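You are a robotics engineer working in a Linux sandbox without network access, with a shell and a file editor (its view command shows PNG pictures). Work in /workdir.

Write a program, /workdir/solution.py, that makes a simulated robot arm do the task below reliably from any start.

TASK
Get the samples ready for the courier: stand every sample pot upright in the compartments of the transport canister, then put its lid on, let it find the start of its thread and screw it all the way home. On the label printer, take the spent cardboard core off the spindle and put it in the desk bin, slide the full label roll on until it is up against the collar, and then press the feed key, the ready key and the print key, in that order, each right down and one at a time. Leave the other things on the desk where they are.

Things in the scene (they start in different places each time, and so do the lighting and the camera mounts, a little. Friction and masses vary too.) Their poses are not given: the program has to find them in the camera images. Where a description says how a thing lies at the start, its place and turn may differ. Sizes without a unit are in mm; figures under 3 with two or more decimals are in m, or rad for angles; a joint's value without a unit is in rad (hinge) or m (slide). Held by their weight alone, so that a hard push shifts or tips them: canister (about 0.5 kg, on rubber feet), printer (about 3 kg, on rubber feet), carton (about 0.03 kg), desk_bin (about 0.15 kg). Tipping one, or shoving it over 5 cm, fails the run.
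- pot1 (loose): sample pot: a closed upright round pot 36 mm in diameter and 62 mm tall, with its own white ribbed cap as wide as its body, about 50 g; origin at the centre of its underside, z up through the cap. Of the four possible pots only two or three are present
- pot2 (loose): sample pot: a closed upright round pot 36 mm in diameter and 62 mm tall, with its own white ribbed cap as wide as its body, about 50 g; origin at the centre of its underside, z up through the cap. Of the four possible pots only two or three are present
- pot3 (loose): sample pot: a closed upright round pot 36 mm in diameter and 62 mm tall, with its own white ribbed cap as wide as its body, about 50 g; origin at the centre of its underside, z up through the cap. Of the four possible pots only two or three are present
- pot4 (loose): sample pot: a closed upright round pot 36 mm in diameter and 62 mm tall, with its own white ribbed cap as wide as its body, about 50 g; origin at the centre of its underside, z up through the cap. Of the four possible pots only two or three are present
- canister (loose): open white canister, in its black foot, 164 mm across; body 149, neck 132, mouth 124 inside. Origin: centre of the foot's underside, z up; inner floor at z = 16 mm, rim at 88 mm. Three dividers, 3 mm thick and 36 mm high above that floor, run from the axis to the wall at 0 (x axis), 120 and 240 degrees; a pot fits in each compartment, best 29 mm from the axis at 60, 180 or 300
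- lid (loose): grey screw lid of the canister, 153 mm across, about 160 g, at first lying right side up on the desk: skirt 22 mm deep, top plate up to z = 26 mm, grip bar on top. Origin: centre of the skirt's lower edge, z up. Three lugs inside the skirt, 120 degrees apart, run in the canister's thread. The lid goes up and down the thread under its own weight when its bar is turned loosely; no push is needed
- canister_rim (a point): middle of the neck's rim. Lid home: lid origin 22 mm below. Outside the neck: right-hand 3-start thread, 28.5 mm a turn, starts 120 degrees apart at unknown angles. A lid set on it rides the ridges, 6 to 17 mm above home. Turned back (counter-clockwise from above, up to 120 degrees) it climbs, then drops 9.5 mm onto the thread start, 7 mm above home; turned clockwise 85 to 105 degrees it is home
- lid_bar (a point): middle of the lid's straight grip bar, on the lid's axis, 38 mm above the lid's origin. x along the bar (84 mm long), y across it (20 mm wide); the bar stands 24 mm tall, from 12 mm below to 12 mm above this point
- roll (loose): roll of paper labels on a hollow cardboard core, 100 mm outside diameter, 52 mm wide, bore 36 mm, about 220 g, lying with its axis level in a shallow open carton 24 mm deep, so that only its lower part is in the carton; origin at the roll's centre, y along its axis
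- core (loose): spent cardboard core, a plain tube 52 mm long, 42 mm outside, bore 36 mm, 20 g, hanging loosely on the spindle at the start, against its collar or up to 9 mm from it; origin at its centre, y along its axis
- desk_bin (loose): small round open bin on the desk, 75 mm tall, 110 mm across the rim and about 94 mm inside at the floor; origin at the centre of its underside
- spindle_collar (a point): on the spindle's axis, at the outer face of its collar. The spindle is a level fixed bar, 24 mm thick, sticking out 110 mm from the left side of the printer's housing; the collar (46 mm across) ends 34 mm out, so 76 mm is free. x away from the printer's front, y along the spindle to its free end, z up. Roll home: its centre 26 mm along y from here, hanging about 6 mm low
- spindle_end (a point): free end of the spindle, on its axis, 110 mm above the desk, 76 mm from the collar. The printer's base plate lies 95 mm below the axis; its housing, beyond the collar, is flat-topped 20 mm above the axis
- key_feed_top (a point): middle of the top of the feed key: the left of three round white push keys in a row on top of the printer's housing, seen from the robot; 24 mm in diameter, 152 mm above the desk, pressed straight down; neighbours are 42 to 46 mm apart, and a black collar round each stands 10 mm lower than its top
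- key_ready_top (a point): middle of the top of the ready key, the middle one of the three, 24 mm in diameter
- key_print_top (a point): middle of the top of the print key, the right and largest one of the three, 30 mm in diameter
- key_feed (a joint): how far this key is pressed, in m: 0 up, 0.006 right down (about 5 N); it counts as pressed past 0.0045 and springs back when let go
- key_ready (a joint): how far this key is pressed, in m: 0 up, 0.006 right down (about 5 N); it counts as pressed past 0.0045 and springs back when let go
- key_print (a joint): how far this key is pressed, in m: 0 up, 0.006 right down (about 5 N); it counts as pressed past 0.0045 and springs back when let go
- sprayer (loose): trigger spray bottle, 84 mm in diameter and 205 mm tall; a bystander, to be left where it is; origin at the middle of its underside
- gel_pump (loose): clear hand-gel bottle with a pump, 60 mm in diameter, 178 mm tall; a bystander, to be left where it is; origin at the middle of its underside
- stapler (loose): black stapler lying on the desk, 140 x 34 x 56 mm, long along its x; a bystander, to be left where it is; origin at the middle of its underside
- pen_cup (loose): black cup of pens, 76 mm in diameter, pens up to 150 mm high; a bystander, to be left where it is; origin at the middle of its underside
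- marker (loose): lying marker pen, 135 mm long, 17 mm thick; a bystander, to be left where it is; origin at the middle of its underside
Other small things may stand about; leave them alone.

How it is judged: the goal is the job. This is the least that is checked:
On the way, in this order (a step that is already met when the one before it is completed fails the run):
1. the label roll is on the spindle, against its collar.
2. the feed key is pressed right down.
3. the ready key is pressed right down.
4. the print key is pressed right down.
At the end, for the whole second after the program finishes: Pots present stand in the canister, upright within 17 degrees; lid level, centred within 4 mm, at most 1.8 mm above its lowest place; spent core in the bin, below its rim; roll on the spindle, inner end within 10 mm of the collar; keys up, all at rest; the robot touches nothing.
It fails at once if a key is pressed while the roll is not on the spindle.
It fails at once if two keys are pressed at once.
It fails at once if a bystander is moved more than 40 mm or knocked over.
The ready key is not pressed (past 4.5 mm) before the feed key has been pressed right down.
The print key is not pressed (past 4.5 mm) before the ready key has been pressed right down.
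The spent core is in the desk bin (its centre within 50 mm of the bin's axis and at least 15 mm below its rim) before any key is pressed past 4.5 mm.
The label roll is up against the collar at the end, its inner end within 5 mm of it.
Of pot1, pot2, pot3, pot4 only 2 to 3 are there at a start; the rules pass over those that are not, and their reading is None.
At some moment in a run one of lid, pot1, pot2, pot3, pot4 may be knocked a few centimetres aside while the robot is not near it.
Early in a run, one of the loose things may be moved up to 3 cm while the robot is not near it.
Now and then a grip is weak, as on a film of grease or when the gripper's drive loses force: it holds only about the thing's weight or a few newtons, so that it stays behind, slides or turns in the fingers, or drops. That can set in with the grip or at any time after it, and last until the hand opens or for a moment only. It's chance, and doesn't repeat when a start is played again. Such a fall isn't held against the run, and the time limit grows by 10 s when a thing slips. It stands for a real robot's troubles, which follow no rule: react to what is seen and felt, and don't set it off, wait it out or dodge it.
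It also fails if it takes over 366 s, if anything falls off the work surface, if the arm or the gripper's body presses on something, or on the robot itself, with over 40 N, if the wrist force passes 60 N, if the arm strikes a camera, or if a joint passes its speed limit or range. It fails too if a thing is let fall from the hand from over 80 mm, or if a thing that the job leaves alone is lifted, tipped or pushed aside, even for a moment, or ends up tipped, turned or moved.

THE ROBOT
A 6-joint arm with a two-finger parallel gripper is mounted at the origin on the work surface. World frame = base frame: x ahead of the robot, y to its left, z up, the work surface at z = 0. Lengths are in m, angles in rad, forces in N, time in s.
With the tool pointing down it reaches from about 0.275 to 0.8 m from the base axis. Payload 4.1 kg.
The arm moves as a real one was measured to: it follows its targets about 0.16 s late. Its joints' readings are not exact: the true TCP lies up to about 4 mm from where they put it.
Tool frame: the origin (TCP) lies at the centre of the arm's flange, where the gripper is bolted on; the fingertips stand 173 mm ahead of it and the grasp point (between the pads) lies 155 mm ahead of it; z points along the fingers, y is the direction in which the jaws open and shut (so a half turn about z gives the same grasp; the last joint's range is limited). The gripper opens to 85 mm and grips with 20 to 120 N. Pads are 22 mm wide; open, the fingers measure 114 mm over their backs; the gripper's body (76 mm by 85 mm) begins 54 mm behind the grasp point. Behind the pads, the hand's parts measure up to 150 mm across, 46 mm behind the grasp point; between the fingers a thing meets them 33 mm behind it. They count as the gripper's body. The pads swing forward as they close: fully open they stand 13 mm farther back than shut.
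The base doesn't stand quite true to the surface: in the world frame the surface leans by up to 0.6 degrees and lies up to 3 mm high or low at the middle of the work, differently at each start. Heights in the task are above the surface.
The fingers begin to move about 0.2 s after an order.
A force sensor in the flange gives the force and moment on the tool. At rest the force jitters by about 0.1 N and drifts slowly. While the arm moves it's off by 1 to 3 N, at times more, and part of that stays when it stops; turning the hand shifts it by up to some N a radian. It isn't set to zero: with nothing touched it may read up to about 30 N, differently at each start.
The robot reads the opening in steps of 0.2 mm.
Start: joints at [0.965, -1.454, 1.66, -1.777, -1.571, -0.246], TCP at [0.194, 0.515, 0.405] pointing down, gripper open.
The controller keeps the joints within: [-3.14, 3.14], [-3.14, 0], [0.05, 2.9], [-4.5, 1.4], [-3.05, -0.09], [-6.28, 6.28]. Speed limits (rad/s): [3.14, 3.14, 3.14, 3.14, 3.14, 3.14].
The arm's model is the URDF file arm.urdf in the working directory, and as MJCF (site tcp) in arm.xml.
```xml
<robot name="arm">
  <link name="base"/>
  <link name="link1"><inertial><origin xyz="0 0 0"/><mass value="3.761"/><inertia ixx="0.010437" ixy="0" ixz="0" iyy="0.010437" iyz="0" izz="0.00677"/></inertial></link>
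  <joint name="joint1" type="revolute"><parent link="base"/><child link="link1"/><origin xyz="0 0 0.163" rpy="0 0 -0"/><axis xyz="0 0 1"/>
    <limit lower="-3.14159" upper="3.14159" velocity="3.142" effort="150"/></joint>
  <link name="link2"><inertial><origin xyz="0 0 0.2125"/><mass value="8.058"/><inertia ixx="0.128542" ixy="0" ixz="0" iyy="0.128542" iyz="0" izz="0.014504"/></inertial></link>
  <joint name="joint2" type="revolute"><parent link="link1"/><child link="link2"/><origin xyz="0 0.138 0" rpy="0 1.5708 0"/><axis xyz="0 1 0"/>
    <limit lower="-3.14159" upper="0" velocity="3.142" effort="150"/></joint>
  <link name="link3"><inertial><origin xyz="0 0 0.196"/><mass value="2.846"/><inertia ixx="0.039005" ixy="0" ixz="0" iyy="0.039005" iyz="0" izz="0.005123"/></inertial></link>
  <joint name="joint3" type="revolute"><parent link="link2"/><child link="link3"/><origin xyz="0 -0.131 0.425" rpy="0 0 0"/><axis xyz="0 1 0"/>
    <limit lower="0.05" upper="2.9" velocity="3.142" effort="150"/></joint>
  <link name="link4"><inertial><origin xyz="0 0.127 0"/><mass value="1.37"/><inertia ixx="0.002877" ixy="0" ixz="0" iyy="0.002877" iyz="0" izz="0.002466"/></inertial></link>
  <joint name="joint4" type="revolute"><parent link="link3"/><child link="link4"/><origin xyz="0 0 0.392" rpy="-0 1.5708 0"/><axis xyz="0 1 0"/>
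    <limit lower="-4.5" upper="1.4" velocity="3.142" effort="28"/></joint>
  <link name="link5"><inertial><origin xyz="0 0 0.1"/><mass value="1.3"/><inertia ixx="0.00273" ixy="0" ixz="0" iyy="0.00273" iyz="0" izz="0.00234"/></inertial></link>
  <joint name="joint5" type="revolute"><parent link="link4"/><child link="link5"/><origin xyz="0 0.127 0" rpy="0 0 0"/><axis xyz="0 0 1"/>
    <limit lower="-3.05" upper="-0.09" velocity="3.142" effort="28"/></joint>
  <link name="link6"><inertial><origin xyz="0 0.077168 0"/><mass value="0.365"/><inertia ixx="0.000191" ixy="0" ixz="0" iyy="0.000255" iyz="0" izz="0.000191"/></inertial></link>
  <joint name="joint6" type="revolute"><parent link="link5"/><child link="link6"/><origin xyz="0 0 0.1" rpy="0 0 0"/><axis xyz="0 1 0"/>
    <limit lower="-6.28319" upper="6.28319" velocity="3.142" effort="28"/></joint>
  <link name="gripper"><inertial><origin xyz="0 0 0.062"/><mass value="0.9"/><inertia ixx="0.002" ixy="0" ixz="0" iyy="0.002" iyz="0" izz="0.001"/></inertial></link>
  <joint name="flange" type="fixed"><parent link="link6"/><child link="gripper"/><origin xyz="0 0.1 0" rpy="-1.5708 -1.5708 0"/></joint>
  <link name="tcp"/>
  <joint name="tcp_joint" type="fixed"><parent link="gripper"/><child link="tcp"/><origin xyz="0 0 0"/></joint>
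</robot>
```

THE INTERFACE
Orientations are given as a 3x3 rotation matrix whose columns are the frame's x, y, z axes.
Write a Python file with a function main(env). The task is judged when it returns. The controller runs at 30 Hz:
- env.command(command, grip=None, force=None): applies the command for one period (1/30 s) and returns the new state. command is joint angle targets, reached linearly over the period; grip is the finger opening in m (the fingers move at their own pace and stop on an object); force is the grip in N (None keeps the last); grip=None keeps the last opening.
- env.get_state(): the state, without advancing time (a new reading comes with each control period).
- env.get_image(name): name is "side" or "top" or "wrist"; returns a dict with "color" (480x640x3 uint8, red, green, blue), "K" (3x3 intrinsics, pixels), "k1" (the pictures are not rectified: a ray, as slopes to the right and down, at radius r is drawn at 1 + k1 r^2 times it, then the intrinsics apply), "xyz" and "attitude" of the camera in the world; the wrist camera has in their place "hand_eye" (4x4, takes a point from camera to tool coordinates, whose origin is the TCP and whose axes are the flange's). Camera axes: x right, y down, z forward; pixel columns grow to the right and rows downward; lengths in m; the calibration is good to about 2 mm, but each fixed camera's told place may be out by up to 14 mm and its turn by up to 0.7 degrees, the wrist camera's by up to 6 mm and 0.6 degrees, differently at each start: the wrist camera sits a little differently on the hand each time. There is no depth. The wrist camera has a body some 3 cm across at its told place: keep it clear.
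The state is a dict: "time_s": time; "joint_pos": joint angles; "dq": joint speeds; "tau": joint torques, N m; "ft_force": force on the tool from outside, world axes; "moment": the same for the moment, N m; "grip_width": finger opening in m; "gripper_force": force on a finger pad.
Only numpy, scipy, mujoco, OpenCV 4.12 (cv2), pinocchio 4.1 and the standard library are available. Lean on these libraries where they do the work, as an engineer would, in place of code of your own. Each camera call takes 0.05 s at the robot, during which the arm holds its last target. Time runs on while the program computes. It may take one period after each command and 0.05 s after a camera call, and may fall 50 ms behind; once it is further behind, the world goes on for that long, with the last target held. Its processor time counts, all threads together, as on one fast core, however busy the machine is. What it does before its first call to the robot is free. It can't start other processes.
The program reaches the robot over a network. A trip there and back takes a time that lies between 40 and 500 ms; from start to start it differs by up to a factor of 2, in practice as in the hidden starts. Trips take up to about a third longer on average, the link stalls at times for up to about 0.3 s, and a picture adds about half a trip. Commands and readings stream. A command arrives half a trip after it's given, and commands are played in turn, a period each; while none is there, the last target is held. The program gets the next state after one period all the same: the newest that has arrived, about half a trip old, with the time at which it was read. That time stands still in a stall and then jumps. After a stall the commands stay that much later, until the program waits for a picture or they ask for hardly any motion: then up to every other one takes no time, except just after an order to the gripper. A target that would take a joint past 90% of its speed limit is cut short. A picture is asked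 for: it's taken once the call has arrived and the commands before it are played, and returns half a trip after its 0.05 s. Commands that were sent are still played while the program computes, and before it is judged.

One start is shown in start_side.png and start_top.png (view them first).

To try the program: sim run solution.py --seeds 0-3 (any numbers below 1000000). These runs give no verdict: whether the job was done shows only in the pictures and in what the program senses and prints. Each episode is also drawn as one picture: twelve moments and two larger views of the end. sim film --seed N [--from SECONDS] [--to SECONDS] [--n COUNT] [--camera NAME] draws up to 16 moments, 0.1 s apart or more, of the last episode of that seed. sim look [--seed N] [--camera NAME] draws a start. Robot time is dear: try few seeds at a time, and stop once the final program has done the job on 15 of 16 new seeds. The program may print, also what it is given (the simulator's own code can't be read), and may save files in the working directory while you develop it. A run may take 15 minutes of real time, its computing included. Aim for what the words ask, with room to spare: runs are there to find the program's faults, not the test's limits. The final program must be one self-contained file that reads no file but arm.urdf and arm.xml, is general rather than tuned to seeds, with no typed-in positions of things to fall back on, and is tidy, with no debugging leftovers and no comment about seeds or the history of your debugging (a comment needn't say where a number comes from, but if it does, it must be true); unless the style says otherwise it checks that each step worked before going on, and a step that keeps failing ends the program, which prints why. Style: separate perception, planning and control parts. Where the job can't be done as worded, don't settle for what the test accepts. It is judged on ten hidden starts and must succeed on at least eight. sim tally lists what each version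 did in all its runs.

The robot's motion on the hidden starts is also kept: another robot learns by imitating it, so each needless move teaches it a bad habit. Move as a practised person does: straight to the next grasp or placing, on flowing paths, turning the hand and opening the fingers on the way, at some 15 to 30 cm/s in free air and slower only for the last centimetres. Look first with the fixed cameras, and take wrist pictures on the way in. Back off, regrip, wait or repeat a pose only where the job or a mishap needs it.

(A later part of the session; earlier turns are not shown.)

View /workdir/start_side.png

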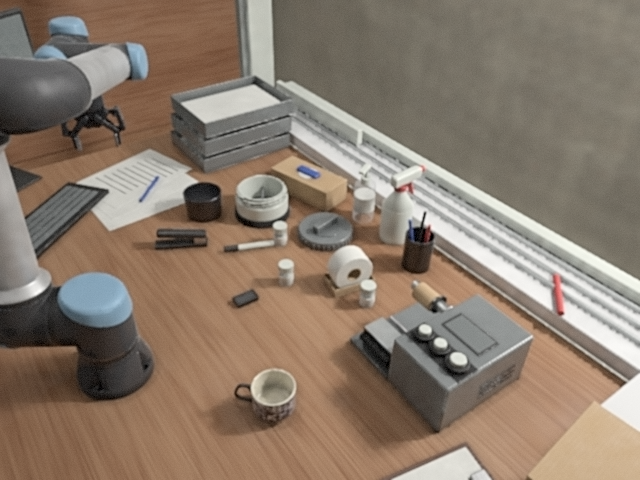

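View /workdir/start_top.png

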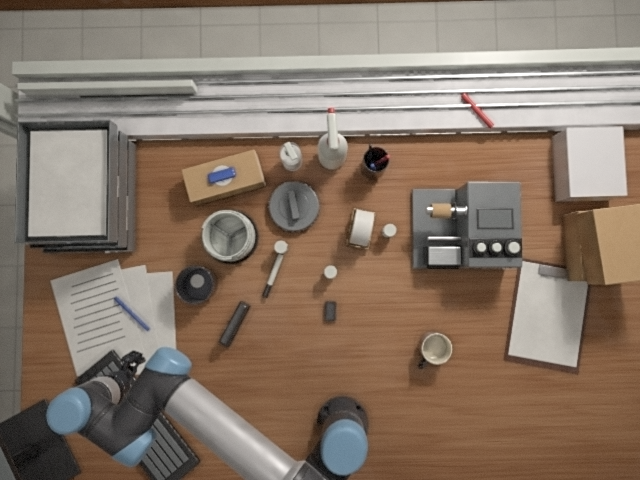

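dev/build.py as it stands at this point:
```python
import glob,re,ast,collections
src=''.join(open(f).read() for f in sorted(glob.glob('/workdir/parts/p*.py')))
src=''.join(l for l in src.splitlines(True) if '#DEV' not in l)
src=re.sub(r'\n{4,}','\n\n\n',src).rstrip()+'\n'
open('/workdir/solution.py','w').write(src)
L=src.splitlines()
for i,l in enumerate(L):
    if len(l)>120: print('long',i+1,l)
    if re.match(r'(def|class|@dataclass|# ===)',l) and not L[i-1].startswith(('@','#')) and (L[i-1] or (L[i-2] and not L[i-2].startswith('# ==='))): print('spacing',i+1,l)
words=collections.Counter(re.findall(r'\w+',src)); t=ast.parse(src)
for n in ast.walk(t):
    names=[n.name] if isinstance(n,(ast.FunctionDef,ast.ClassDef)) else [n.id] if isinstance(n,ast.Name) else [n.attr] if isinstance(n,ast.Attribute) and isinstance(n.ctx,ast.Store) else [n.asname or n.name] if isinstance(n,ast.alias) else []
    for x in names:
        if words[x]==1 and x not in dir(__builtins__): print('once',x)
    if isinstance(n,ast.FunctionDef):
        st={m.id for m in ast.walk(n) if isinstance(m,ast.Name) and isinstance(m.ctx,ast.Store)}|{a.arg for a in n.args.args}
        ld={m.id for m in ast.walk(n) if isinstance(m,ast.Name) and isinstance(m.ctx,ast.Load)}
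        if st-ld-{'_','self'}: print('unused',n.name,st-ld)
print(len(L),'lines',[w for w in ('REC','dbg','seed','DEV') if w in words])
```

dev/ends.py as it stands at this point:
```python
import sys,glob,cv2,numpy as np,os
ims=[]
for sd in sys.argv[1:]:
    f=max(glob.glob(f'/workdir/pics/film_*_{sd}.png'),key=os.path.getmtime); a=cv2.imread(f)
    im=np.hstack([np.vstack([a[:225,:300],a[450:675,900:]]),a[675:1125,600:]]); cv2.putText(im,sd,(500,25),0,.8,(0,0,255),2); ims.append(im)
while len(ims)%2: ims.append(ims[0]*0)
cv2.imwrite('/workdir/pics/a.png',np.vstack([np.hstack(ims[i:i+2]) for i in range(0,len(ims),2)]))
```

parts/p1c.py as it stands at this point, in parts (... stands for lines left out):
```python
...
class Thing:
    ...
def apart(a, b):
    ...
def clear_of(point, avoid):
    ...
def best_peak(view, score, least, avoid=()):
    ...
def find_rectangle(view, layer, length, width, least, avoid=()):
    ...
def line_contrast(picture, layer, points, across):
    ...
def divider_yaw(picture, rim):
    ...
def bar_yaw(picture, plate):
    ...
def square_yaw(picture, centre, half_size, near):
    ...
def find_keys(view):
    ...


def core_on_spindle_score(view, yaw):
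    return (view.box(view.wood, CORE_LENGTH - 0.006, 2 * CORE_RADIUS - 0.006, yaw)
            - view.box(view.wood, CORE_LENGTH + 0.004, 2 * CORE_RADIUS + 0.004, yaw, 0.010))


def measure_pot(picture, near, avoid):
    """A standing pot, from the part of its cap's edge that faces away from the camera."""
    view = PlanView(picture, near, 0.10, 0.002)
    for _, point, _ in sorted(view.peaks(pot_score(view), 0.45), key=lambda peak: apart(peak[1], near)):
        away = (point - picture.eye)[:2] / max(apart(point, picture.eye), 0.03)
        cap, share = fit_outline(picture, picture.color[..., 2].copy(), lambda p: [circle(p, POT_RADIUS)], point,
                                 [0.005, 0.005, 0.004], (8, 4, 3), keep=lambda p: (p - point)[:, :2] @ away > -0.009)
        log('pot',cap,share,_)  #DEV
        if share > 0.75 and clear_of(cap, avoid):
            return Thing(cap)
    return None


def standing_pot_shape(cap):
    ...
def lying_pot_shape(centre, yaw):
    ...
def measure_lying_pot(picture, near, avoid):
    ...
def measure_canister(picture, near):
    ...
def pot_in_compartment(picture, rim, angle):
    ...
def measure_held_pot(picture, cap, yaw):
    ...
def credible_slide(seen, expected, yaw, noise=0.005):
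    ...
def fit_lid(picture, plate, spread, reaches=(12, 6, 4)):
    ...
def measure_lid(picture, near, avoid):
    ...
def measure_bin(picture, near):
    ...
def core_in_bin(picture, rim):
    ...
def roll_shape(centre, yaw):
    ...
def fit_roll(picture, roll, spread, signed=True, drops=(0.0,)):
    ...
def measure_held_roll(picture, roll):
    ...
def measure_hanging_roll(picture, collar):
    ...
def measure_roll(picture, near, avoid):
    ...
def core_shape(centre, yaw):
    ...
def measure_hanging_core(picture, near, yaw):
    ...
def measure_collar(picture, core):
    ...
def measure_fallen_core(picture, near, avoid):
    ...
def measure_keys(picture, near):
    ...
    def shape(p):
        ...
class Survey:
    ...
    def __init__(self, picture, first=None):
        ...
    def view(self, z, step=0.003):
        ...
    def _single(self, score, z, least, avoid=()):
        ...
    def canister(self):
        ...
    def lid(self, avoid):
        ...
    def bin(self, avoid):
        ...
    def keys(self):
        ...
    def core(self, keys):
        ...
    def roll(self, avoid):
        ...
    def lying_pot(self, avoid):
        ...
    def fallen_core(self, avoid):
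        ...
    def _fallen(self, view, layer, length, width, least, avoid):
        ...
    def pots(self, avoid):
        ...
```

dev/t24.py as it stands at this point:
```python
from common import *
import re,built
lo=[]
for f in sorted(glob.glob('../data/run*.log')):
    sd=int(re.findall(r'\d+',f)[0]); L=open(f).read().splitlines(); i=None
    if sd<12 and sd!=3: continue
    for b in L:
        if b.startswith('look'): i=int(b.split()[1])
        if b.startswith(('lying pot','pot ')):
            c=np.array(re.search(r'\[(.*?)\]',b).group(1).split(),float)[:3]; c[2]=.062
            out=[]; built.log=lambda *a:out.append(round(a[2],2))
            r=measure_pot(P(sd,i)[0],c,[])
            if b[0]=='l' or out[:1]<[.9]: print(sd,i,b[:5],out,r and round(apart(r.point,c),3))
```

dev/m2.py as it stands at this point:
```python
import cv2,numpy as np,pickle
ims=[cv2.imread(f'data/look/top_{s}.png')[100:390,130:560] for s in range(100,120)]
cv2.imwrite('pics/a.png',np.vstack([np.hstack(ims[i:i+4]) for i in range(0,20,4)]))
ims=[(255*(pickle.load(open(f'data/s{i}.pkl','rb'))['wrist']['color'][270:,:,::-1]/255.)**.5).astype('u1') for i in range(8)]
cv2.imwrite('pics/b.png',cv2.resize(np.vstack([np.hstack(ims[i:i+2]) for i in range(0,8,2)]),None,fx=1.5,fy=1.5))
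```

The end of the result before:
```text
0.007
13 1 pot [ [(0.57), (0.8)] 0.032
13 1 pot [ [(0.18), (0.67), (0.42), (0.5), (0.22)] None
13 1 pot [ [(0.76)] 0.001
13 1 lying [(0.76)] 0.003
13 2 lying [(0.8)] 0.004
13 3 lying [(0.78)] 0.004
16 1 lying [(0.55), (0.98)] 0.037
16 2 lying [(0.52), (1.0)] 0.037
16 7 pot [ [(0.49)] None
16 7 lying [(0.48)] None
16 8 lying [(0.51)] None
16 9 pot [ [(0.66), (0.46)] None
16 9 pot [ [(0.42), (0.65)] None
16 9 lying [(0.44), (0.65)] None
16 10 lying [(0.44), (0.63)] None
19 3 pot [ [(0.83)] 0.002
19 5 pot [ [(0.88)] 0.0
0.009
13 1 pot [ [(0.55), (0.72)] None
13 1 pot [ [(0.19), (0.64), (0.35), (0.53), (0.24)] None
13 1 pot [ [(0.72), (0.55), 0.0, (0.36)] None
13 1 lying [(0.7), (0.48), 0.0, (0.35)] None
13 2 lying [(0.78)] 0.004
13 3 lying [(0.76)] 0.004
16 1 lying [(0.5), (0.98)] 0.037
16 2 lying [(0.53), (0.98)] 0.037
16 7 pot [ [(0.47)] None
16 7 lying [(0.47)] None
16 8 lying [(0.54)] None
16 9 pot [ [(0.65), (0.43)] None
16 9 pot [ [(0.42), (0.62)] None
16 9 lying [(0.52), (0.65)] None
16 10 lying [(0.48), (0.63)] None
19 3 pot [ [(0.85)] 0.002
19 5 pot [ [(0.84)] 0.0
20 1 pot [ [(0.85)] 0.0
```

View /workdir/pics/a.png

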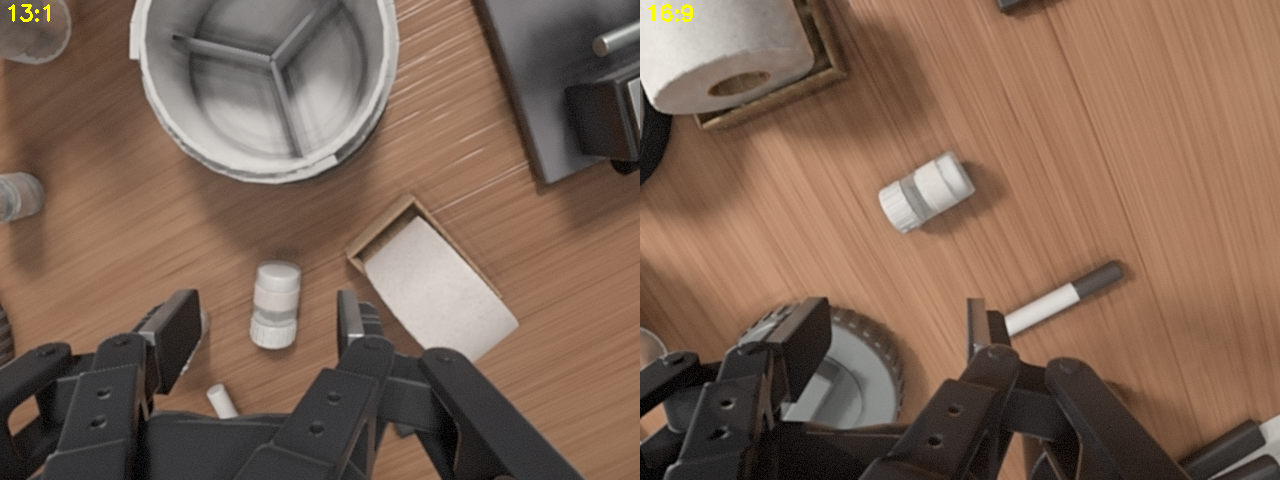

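```bash
cd /workdir/dev; sed -i -E "s/@ away > -0.00[0-9]\)/@ away > -0.006)/; s/if share > 0.75 and clear_of\(cap, avoid\)/if share > 0.72 and cap[2] > near[2] - 0.009 and clear_of(cap, avoid)/" ../parts/p1c.py; sed -i 's/out.append(round(a\[2\],2))/out.extend([round(a[2],2),round(a[1][2]*1e3)])/' t24.py; python t24.py | sed 's/np.float64//g'
```

```text
13 1 pot [ [(0.57), 62, (0.8), 60] 0.032
13 1 pot [ [(0.19), 62, (0.65), 61, (0.35), 61, (0.51), 61, (0.28), 62] None
13 1 pot [ [(0.8), 60] 0.001
13 1 lying [(0.8), 60] 0.003
13 2 lying [(0.87), 59] 0.004
13 3 lying [(0.82), 59] 0.005
16 1 lying [(0.57), 62, (1.0), 63] 0.037
16 2 lying [(0.65), 62, (1.0), 63] 0.037
16 7 pot [ [(0.49), 62] None
16 7 lying [(0.48), 62] None
16 8 lying [(0.53), 62] None
16 9 pot [ [(0.67), 62, (0.47), 63] None
16 9 pot [ [(0.44), 63, (0.65), 62] None
16 9 lying [(0.45), 63, (0.67), 62] None
16 10 lying [(0.45), 63, (0.65), 62] None
19 5 pot [ [(0.87), 60] 0.0
```

```bash
cd /workdir; python - <<'E'
def sub(f,a,b):
    s=open('parts/'+f).read(); assert s.count(a)==1,(f,a,s.count(a)); open('parts/'+f,'w').write(s.replace(a,b))
sub('p1c.py',"cap[2] > near[2] - 0.009 and","roughness(picture, cap, 0.8 * POT_RADIUS) < 0.012 and")
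sub('p1c.py',"log('pot',cap,share,_)","log('pot',cap,share,roughness(picture, cap, 0.8 * POT_RADIUS))")
sub('p1c.py',"def measure_pot(",'''def roughness(picture, centre, radius):
    """Fine contrast within a level disc: low on a pot's cap, high on its ribbed and banded side."""
    view = PlanView(picture, centre, radius + 0.004, 0.0005)
    detail = cv2.GaussianBlur(view.light, (0, 0), 1.0) - cv2.GaussianBlur(view.light, (0, 0), 3.0)
    disc = view.within(centre, radius)
    return detail[disc].std() / (view.light[disc].mean() + 1e-6)


def measure_pot(''')
E
cd dev; sed -i 's/round(a\[1\]\[2\]\*1e3)/round(float(a[3]),4)/; s/ or out\[:1\]<\[.9\]/ or out[:1]<[.9] or out[1]>.004/' t24.py; python t24.py | sed 's/np.float64//g'
```

```text
119 2 pot [ [(1.0), 0.0043] 0.001
13 1 pot [ [(0.57), 0.0162, (0.8), 0.0217] None
13 1 pot [ [(0.19), 0.004, (0.65), 0.0044, (0.35), 0.0405, (0.51), 0.0169, (0.28), 0.0254] None
13 1 pot [ [(0.8), 0.0218, (0.57), 0.0156, 0.0, 0.0053, (0.3), 0.0285] None
13 1 lying [(0.8), 0.0218, (0.57), 0.0164, 0.0, 0.0061, (0.35), 0.0303] None
13 2 lying [(0.87), 0.0216, (0.45), 0.0134, 0.0, 0.0058, (0.28), 0.0364] None
13 3 lying [(0.82), 0.0217, (0.53), 0.0173, 0.0, 0.0056, (0.25), 0.0372] None
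16 1 lying [(0.57), 0.0247, (1.0), 0.0014] 0.037
16 2 lying [(0.65), 0.0243, (1.0), 0.0013] 0.037
16 7 pot [ [(0.49), 0.0237] None
16 7 lying [(0.48), 0.0236] None
16 8 lying [(0.53), 0.0245] None
16 9 pot [ [(0.67), 0.0273, (0.47), 0.0385] None
16 9 pot [ [(0.44), 0.0387, (0.65), 0.0274] None
16 9 lying [(0.45), 0.0387, (0.67), 0.0273] None
16 10 lying [(0.45), 0.0389, (0.65), 0.0272] None
19 5 pot [ [(0.87), 0.0034] 0.0
```

```bash
cd /workdir; sed -i 's/0.8 \* POT_RADIUS) < 0.012/0.8 * POT_RADIUS) < 0.015/' parts/p1c.py; python dev/build.py; sim run solution.py --seeds 400-407 | grep -v "printed\|drawn" | sed 's/peaks.*limit)://'; python dev/ends.py 400 401 402 403 404 405 406 407
```

View /workdir/pics/a.png

```text
once main
2003 lines []
seed 400: ran (67.53 s, 1.27 s of it while the program computed)
   {'wrist_N': 21.12, 'joint_speed': 0.63}
    Done: samples packed, printer reloaded, keys pressed.
seed 401: ran (90.69 s, 1.7 s of it while the program computed)
   {'wrist_N': 26.14, 'joint_speed': 0.68}
    Putting the lid on: the grip gave way.
    Done: samples packed, printer reloaded, keys pressed.
seed 402: ran (76.33 s, 1.33 s of it while the program computed)
   {'wrist_N': 26.85, 'joint_speed': 0.54}
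    Binning the spent core: the grip gave way.
    Done: samples packed, printer reloaded, keys pressed.
seed 403: ran (84.57 s, 1.4 s of it while the program computed)
   {'wrist_N': 26.44, 'joint_speed': 0.69}
    Done: samples packed, printer reloaded, keys pressed.
seed 404: ran (77.33 s, 1.33 s of it while the program computed)
   {'wrist_N': 26.6, 'joint_speed': 0.58}
    Done: samples packed, printer reloaded, keys pressed.
seed 405: ran (85.63 s, 1.49 s of it while the program computed)
   {'wrist_N': 23.13, 'joint_speed': 0.62}
    Packing a pot: the grip gave way.
    Done: samples packed, printer reloaded, keys pressed.
seed 406: ran (93.79 s, 1.57 s of it while the program computed)
   {'wrist_N': 27.63, 'joint_speed': 0.63}
    Packing a pot: the grip gave way.
    Packing a pot: the grip gave way.
    Done: samples packed, printer reloaded, keys pressed.
seed 407: ran (82.75 s, 1.41 s of it while the program computed)
   {'wrist_N': 28.98, 'joint_speed': 0.65}
    Packing a pot: the grip gave way.
    Done: samples packed, printer reloaded, keys pressed.
8 run
```

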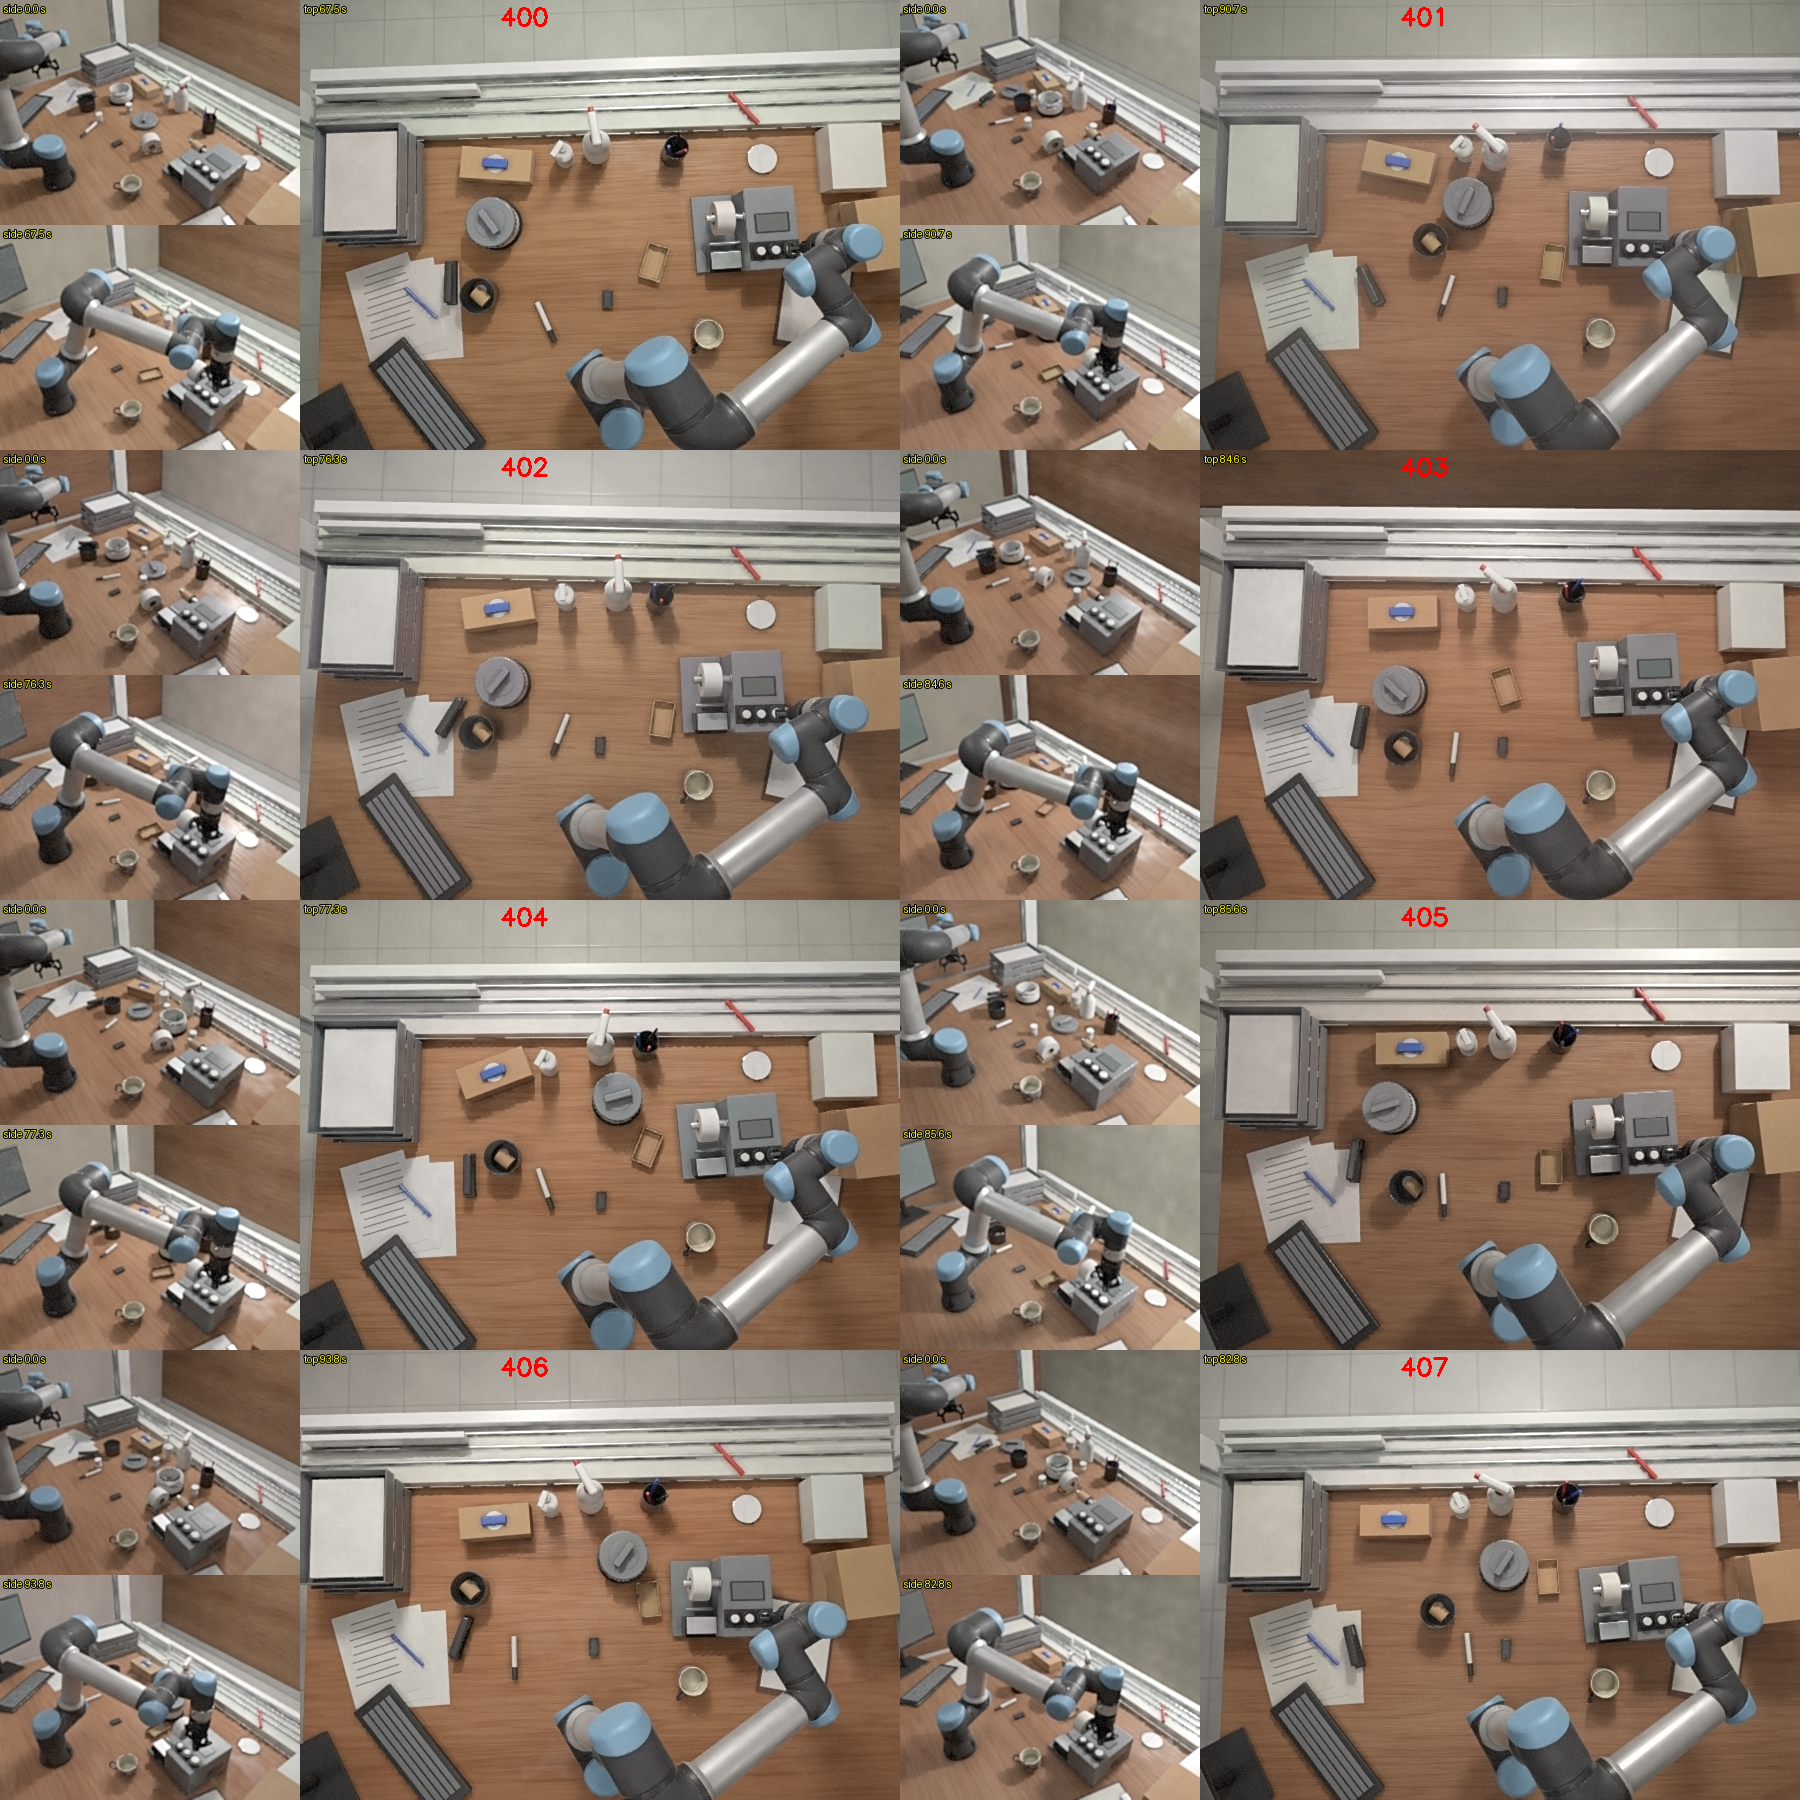

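```bash
cd /workdir; sim run solution.py --seeds 408-415 | grep -v "printed\|drawn" | sed 's/peaks.*limit)://'; python dev/ends.py 408 409 410 411 412 413 414 415; f=$(sim film --seed 400 --n 2 --camera top | sed 's/picture: //'); python -c "import cv2;print(cv2.imread('$f').shape)"; sim look --seed 400 --camera top
```

View /workdir/pics/a.png

```text
seed 408: ran (87.16 s, 1.37 s of it while the program computed)
   {'wrist_N': 23.54, 'joint_speed': 0.66}
    Binning the spent core: the grip gave way.
    Done: samples packed, printer reloaded, keys pressed.
seed 409: ran (80.35 s, 1.41 s of it while the program computed)
   {'wrist_N': 28.88, 'joint_speed': 0.66}
    Binning the spent core: the grip gave way.
    Done: samples packed, printer reloaded, keys pressed.
seed 410: ran (76.97 s, 1.4 s of it while the program computed)
   {'wrist_N': 32.11, 'joint_speed': 0.38}
    Done: samples packed, printer reloaded, keys pressed.
seed 411: ran (46.81 s, 1.49 s of it while the program computed)
   {'wrist_N': 3.27, 'joint_speed': 0.52}
    Packing a pot: the grip gave way.
    Stopped: a pot does not stand upright in its compartment.
seed 412: ran (75.6 s, 1.53 s of it while the program computed)
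   {'wrist_N': 21.76, 'joint_speed': 0.54}
    Packing a pot: the grip gave way.
    Done: samples packed, printer reloaded, keys pressed.
seed 413: ran (75.59 s, 1.36 s of it while the program computed)
   {'wrist_N': 24.34, 'joint_speed': 0.65}
    Packing a pot: the grip gave way.
    Done: samples packed, printer reloaded, keys pressed.
seed 414: ran (87.82 s, 1.64 s of it while the program computed)
   {'wrist_N': 24.81, 'joint_speed': 0.63}
    Packing a pot: the grip gave way.
    Done: samples packed, printer reloaded, keys pressed.
seed 415: ran (76.65 s, 1.61 s of it while the program computed)
   {'wrist_N': 20.14, 'joint_speed': 0.66}
    Done: samples packed, printer reloaded, keys pressed.
8 run
(450, 1200, 3)
picture: /workdir/pics/look_104.png
```

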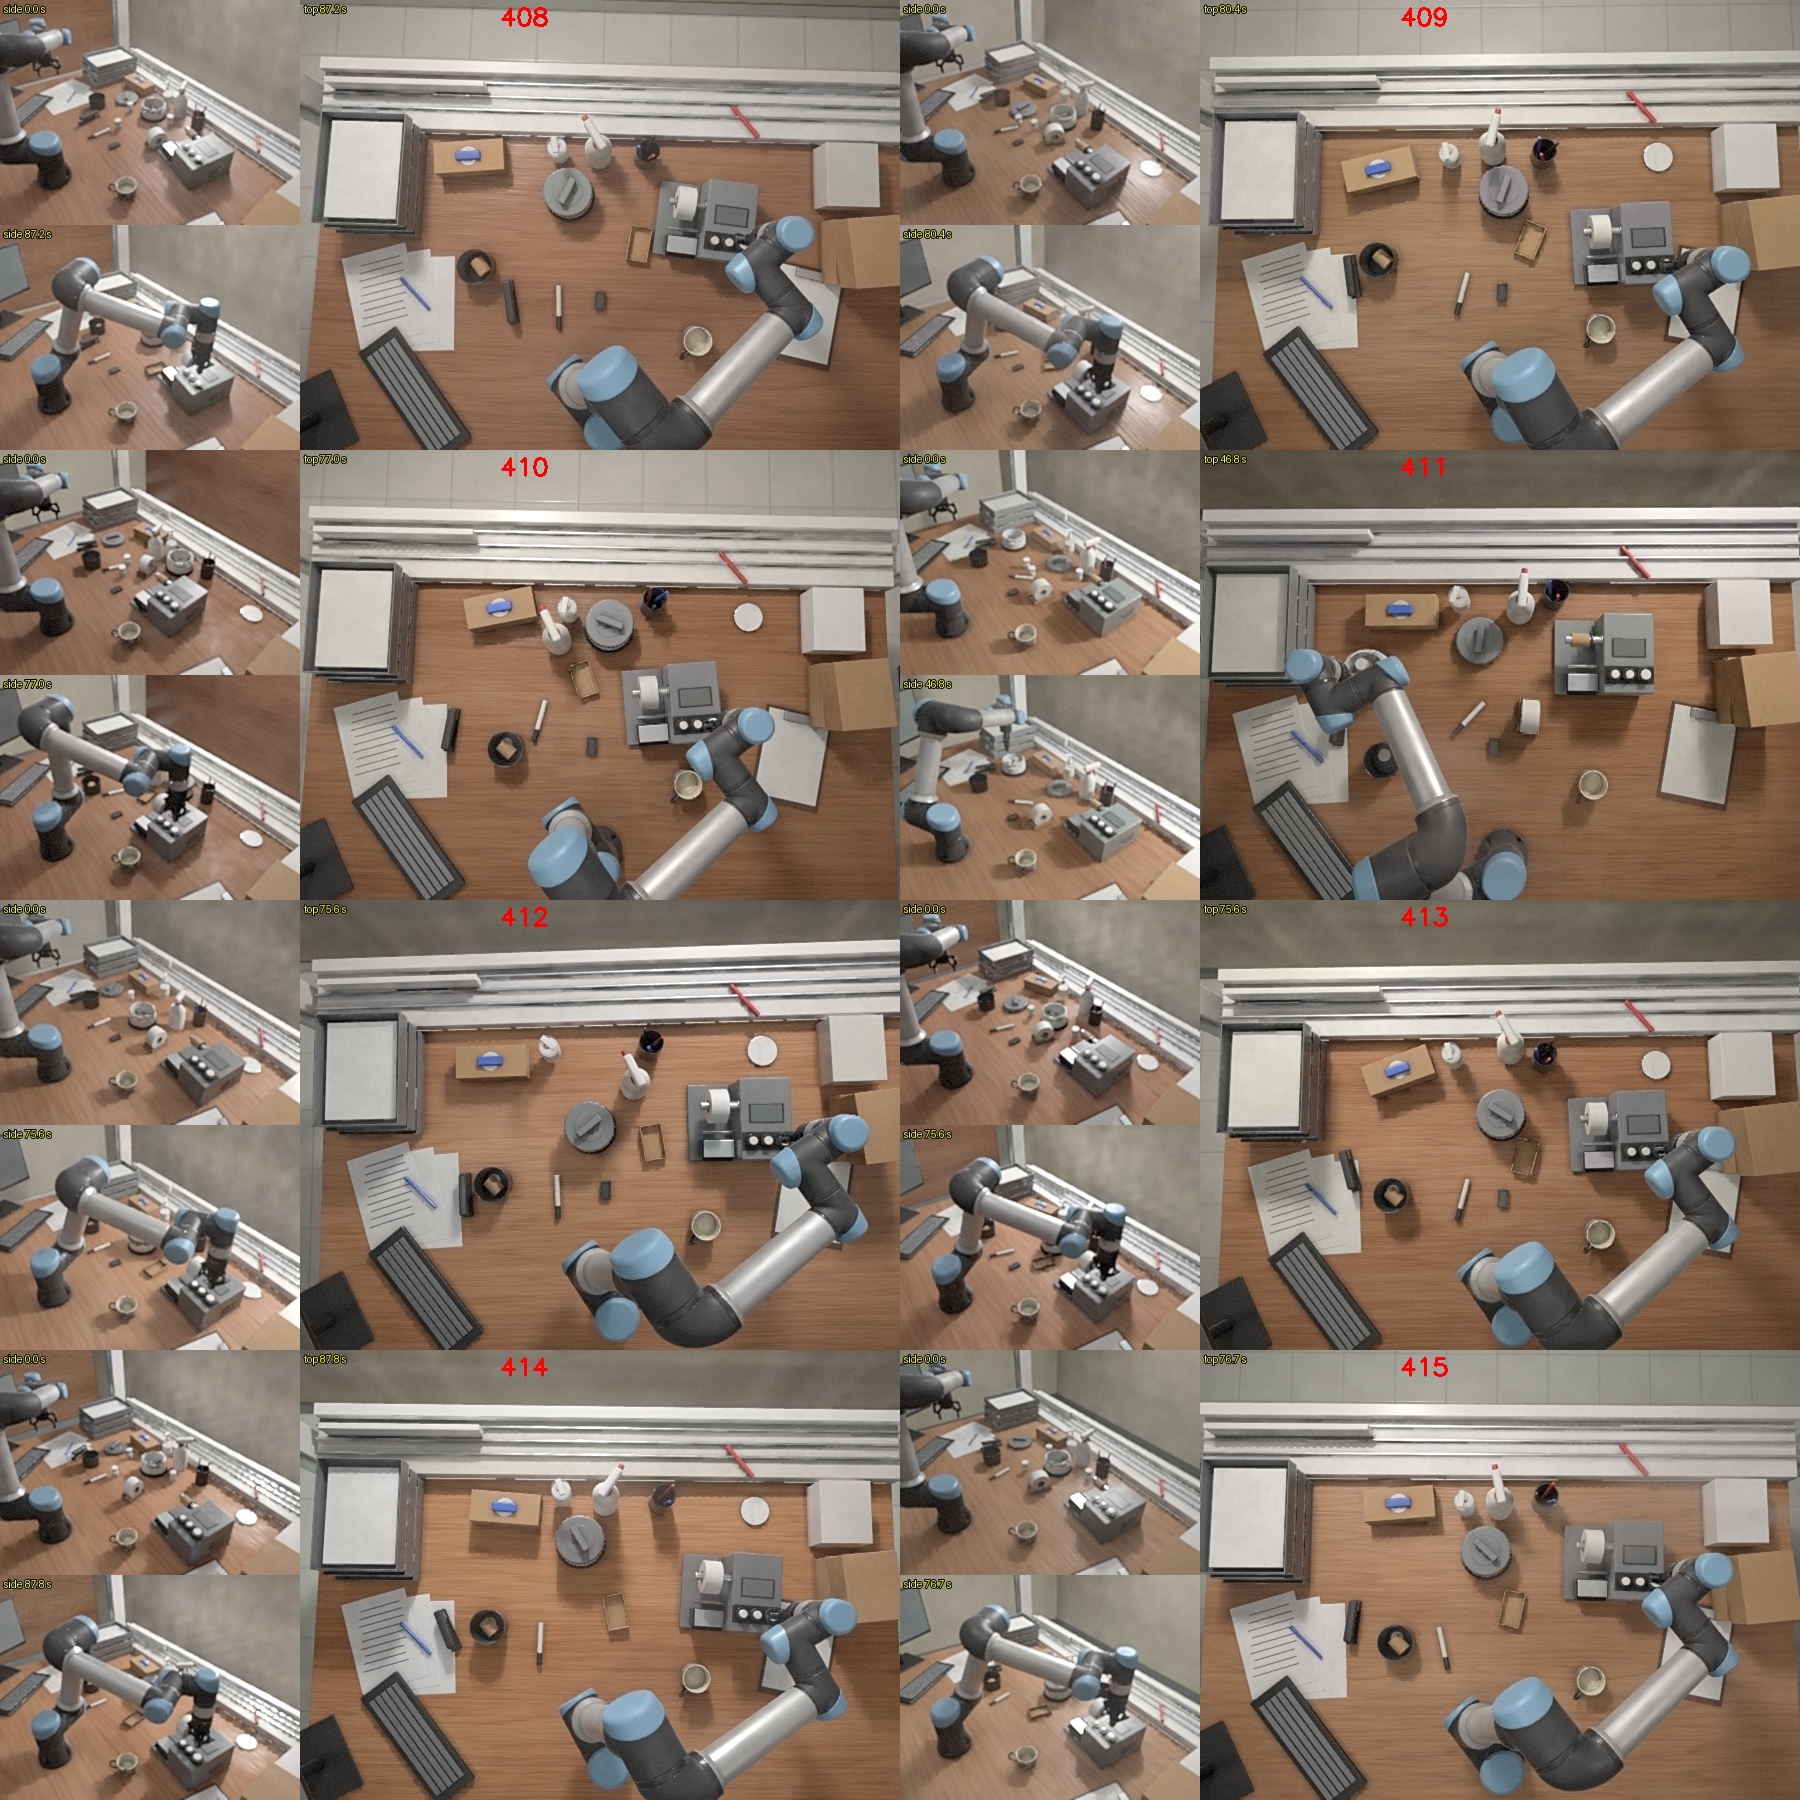

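```bash
cd /workdir; f=$(sim film --seed 411 --from 9 --to 46.5 --n 16 --camera wrist | sed 's/picture: //'); python - "$f" <<'E'
import cv2,sys,glob,numpy as np,subprocess
a=cv2.imread(sys.argv[1]); b=cv2.imread(glob.glob('pics/film_*_411.png')[0])[675:]
cv2.imwrite('pics/a.png',np.vstack([a,b]))
ims=[]
for sd in range(400,416):
    f=subprocess.run(f'sim film --seed {sd} --n 2 --camera top',shell=True,capture_output=True,text=True).stdout.split()[-1]
    im=cv2.imread(f); a,b=[cv2.GaussianBlur(x[100:360,100:500].astype('f4'),(0,0),.7) for x in (im[:,:600],im[:,600:])]; b*=np.median((a+1)/(b+1))
    d=cv2.resize(np.clip(128+3*(b-a),0,255).astype('u1'),None,fx=1.25,fy=1.25); cv2.putText(d,str(sd),(5,20),0,.7,(0,0,255),2); ims.append(d)
cv2.imwrite('pics/b.png',np.vstack([np.hstack(ims[i:i+4]) for i in range(0,16,4)]))
E
```

View /workdir/pics/a.png

View /workdir/pics/b.png

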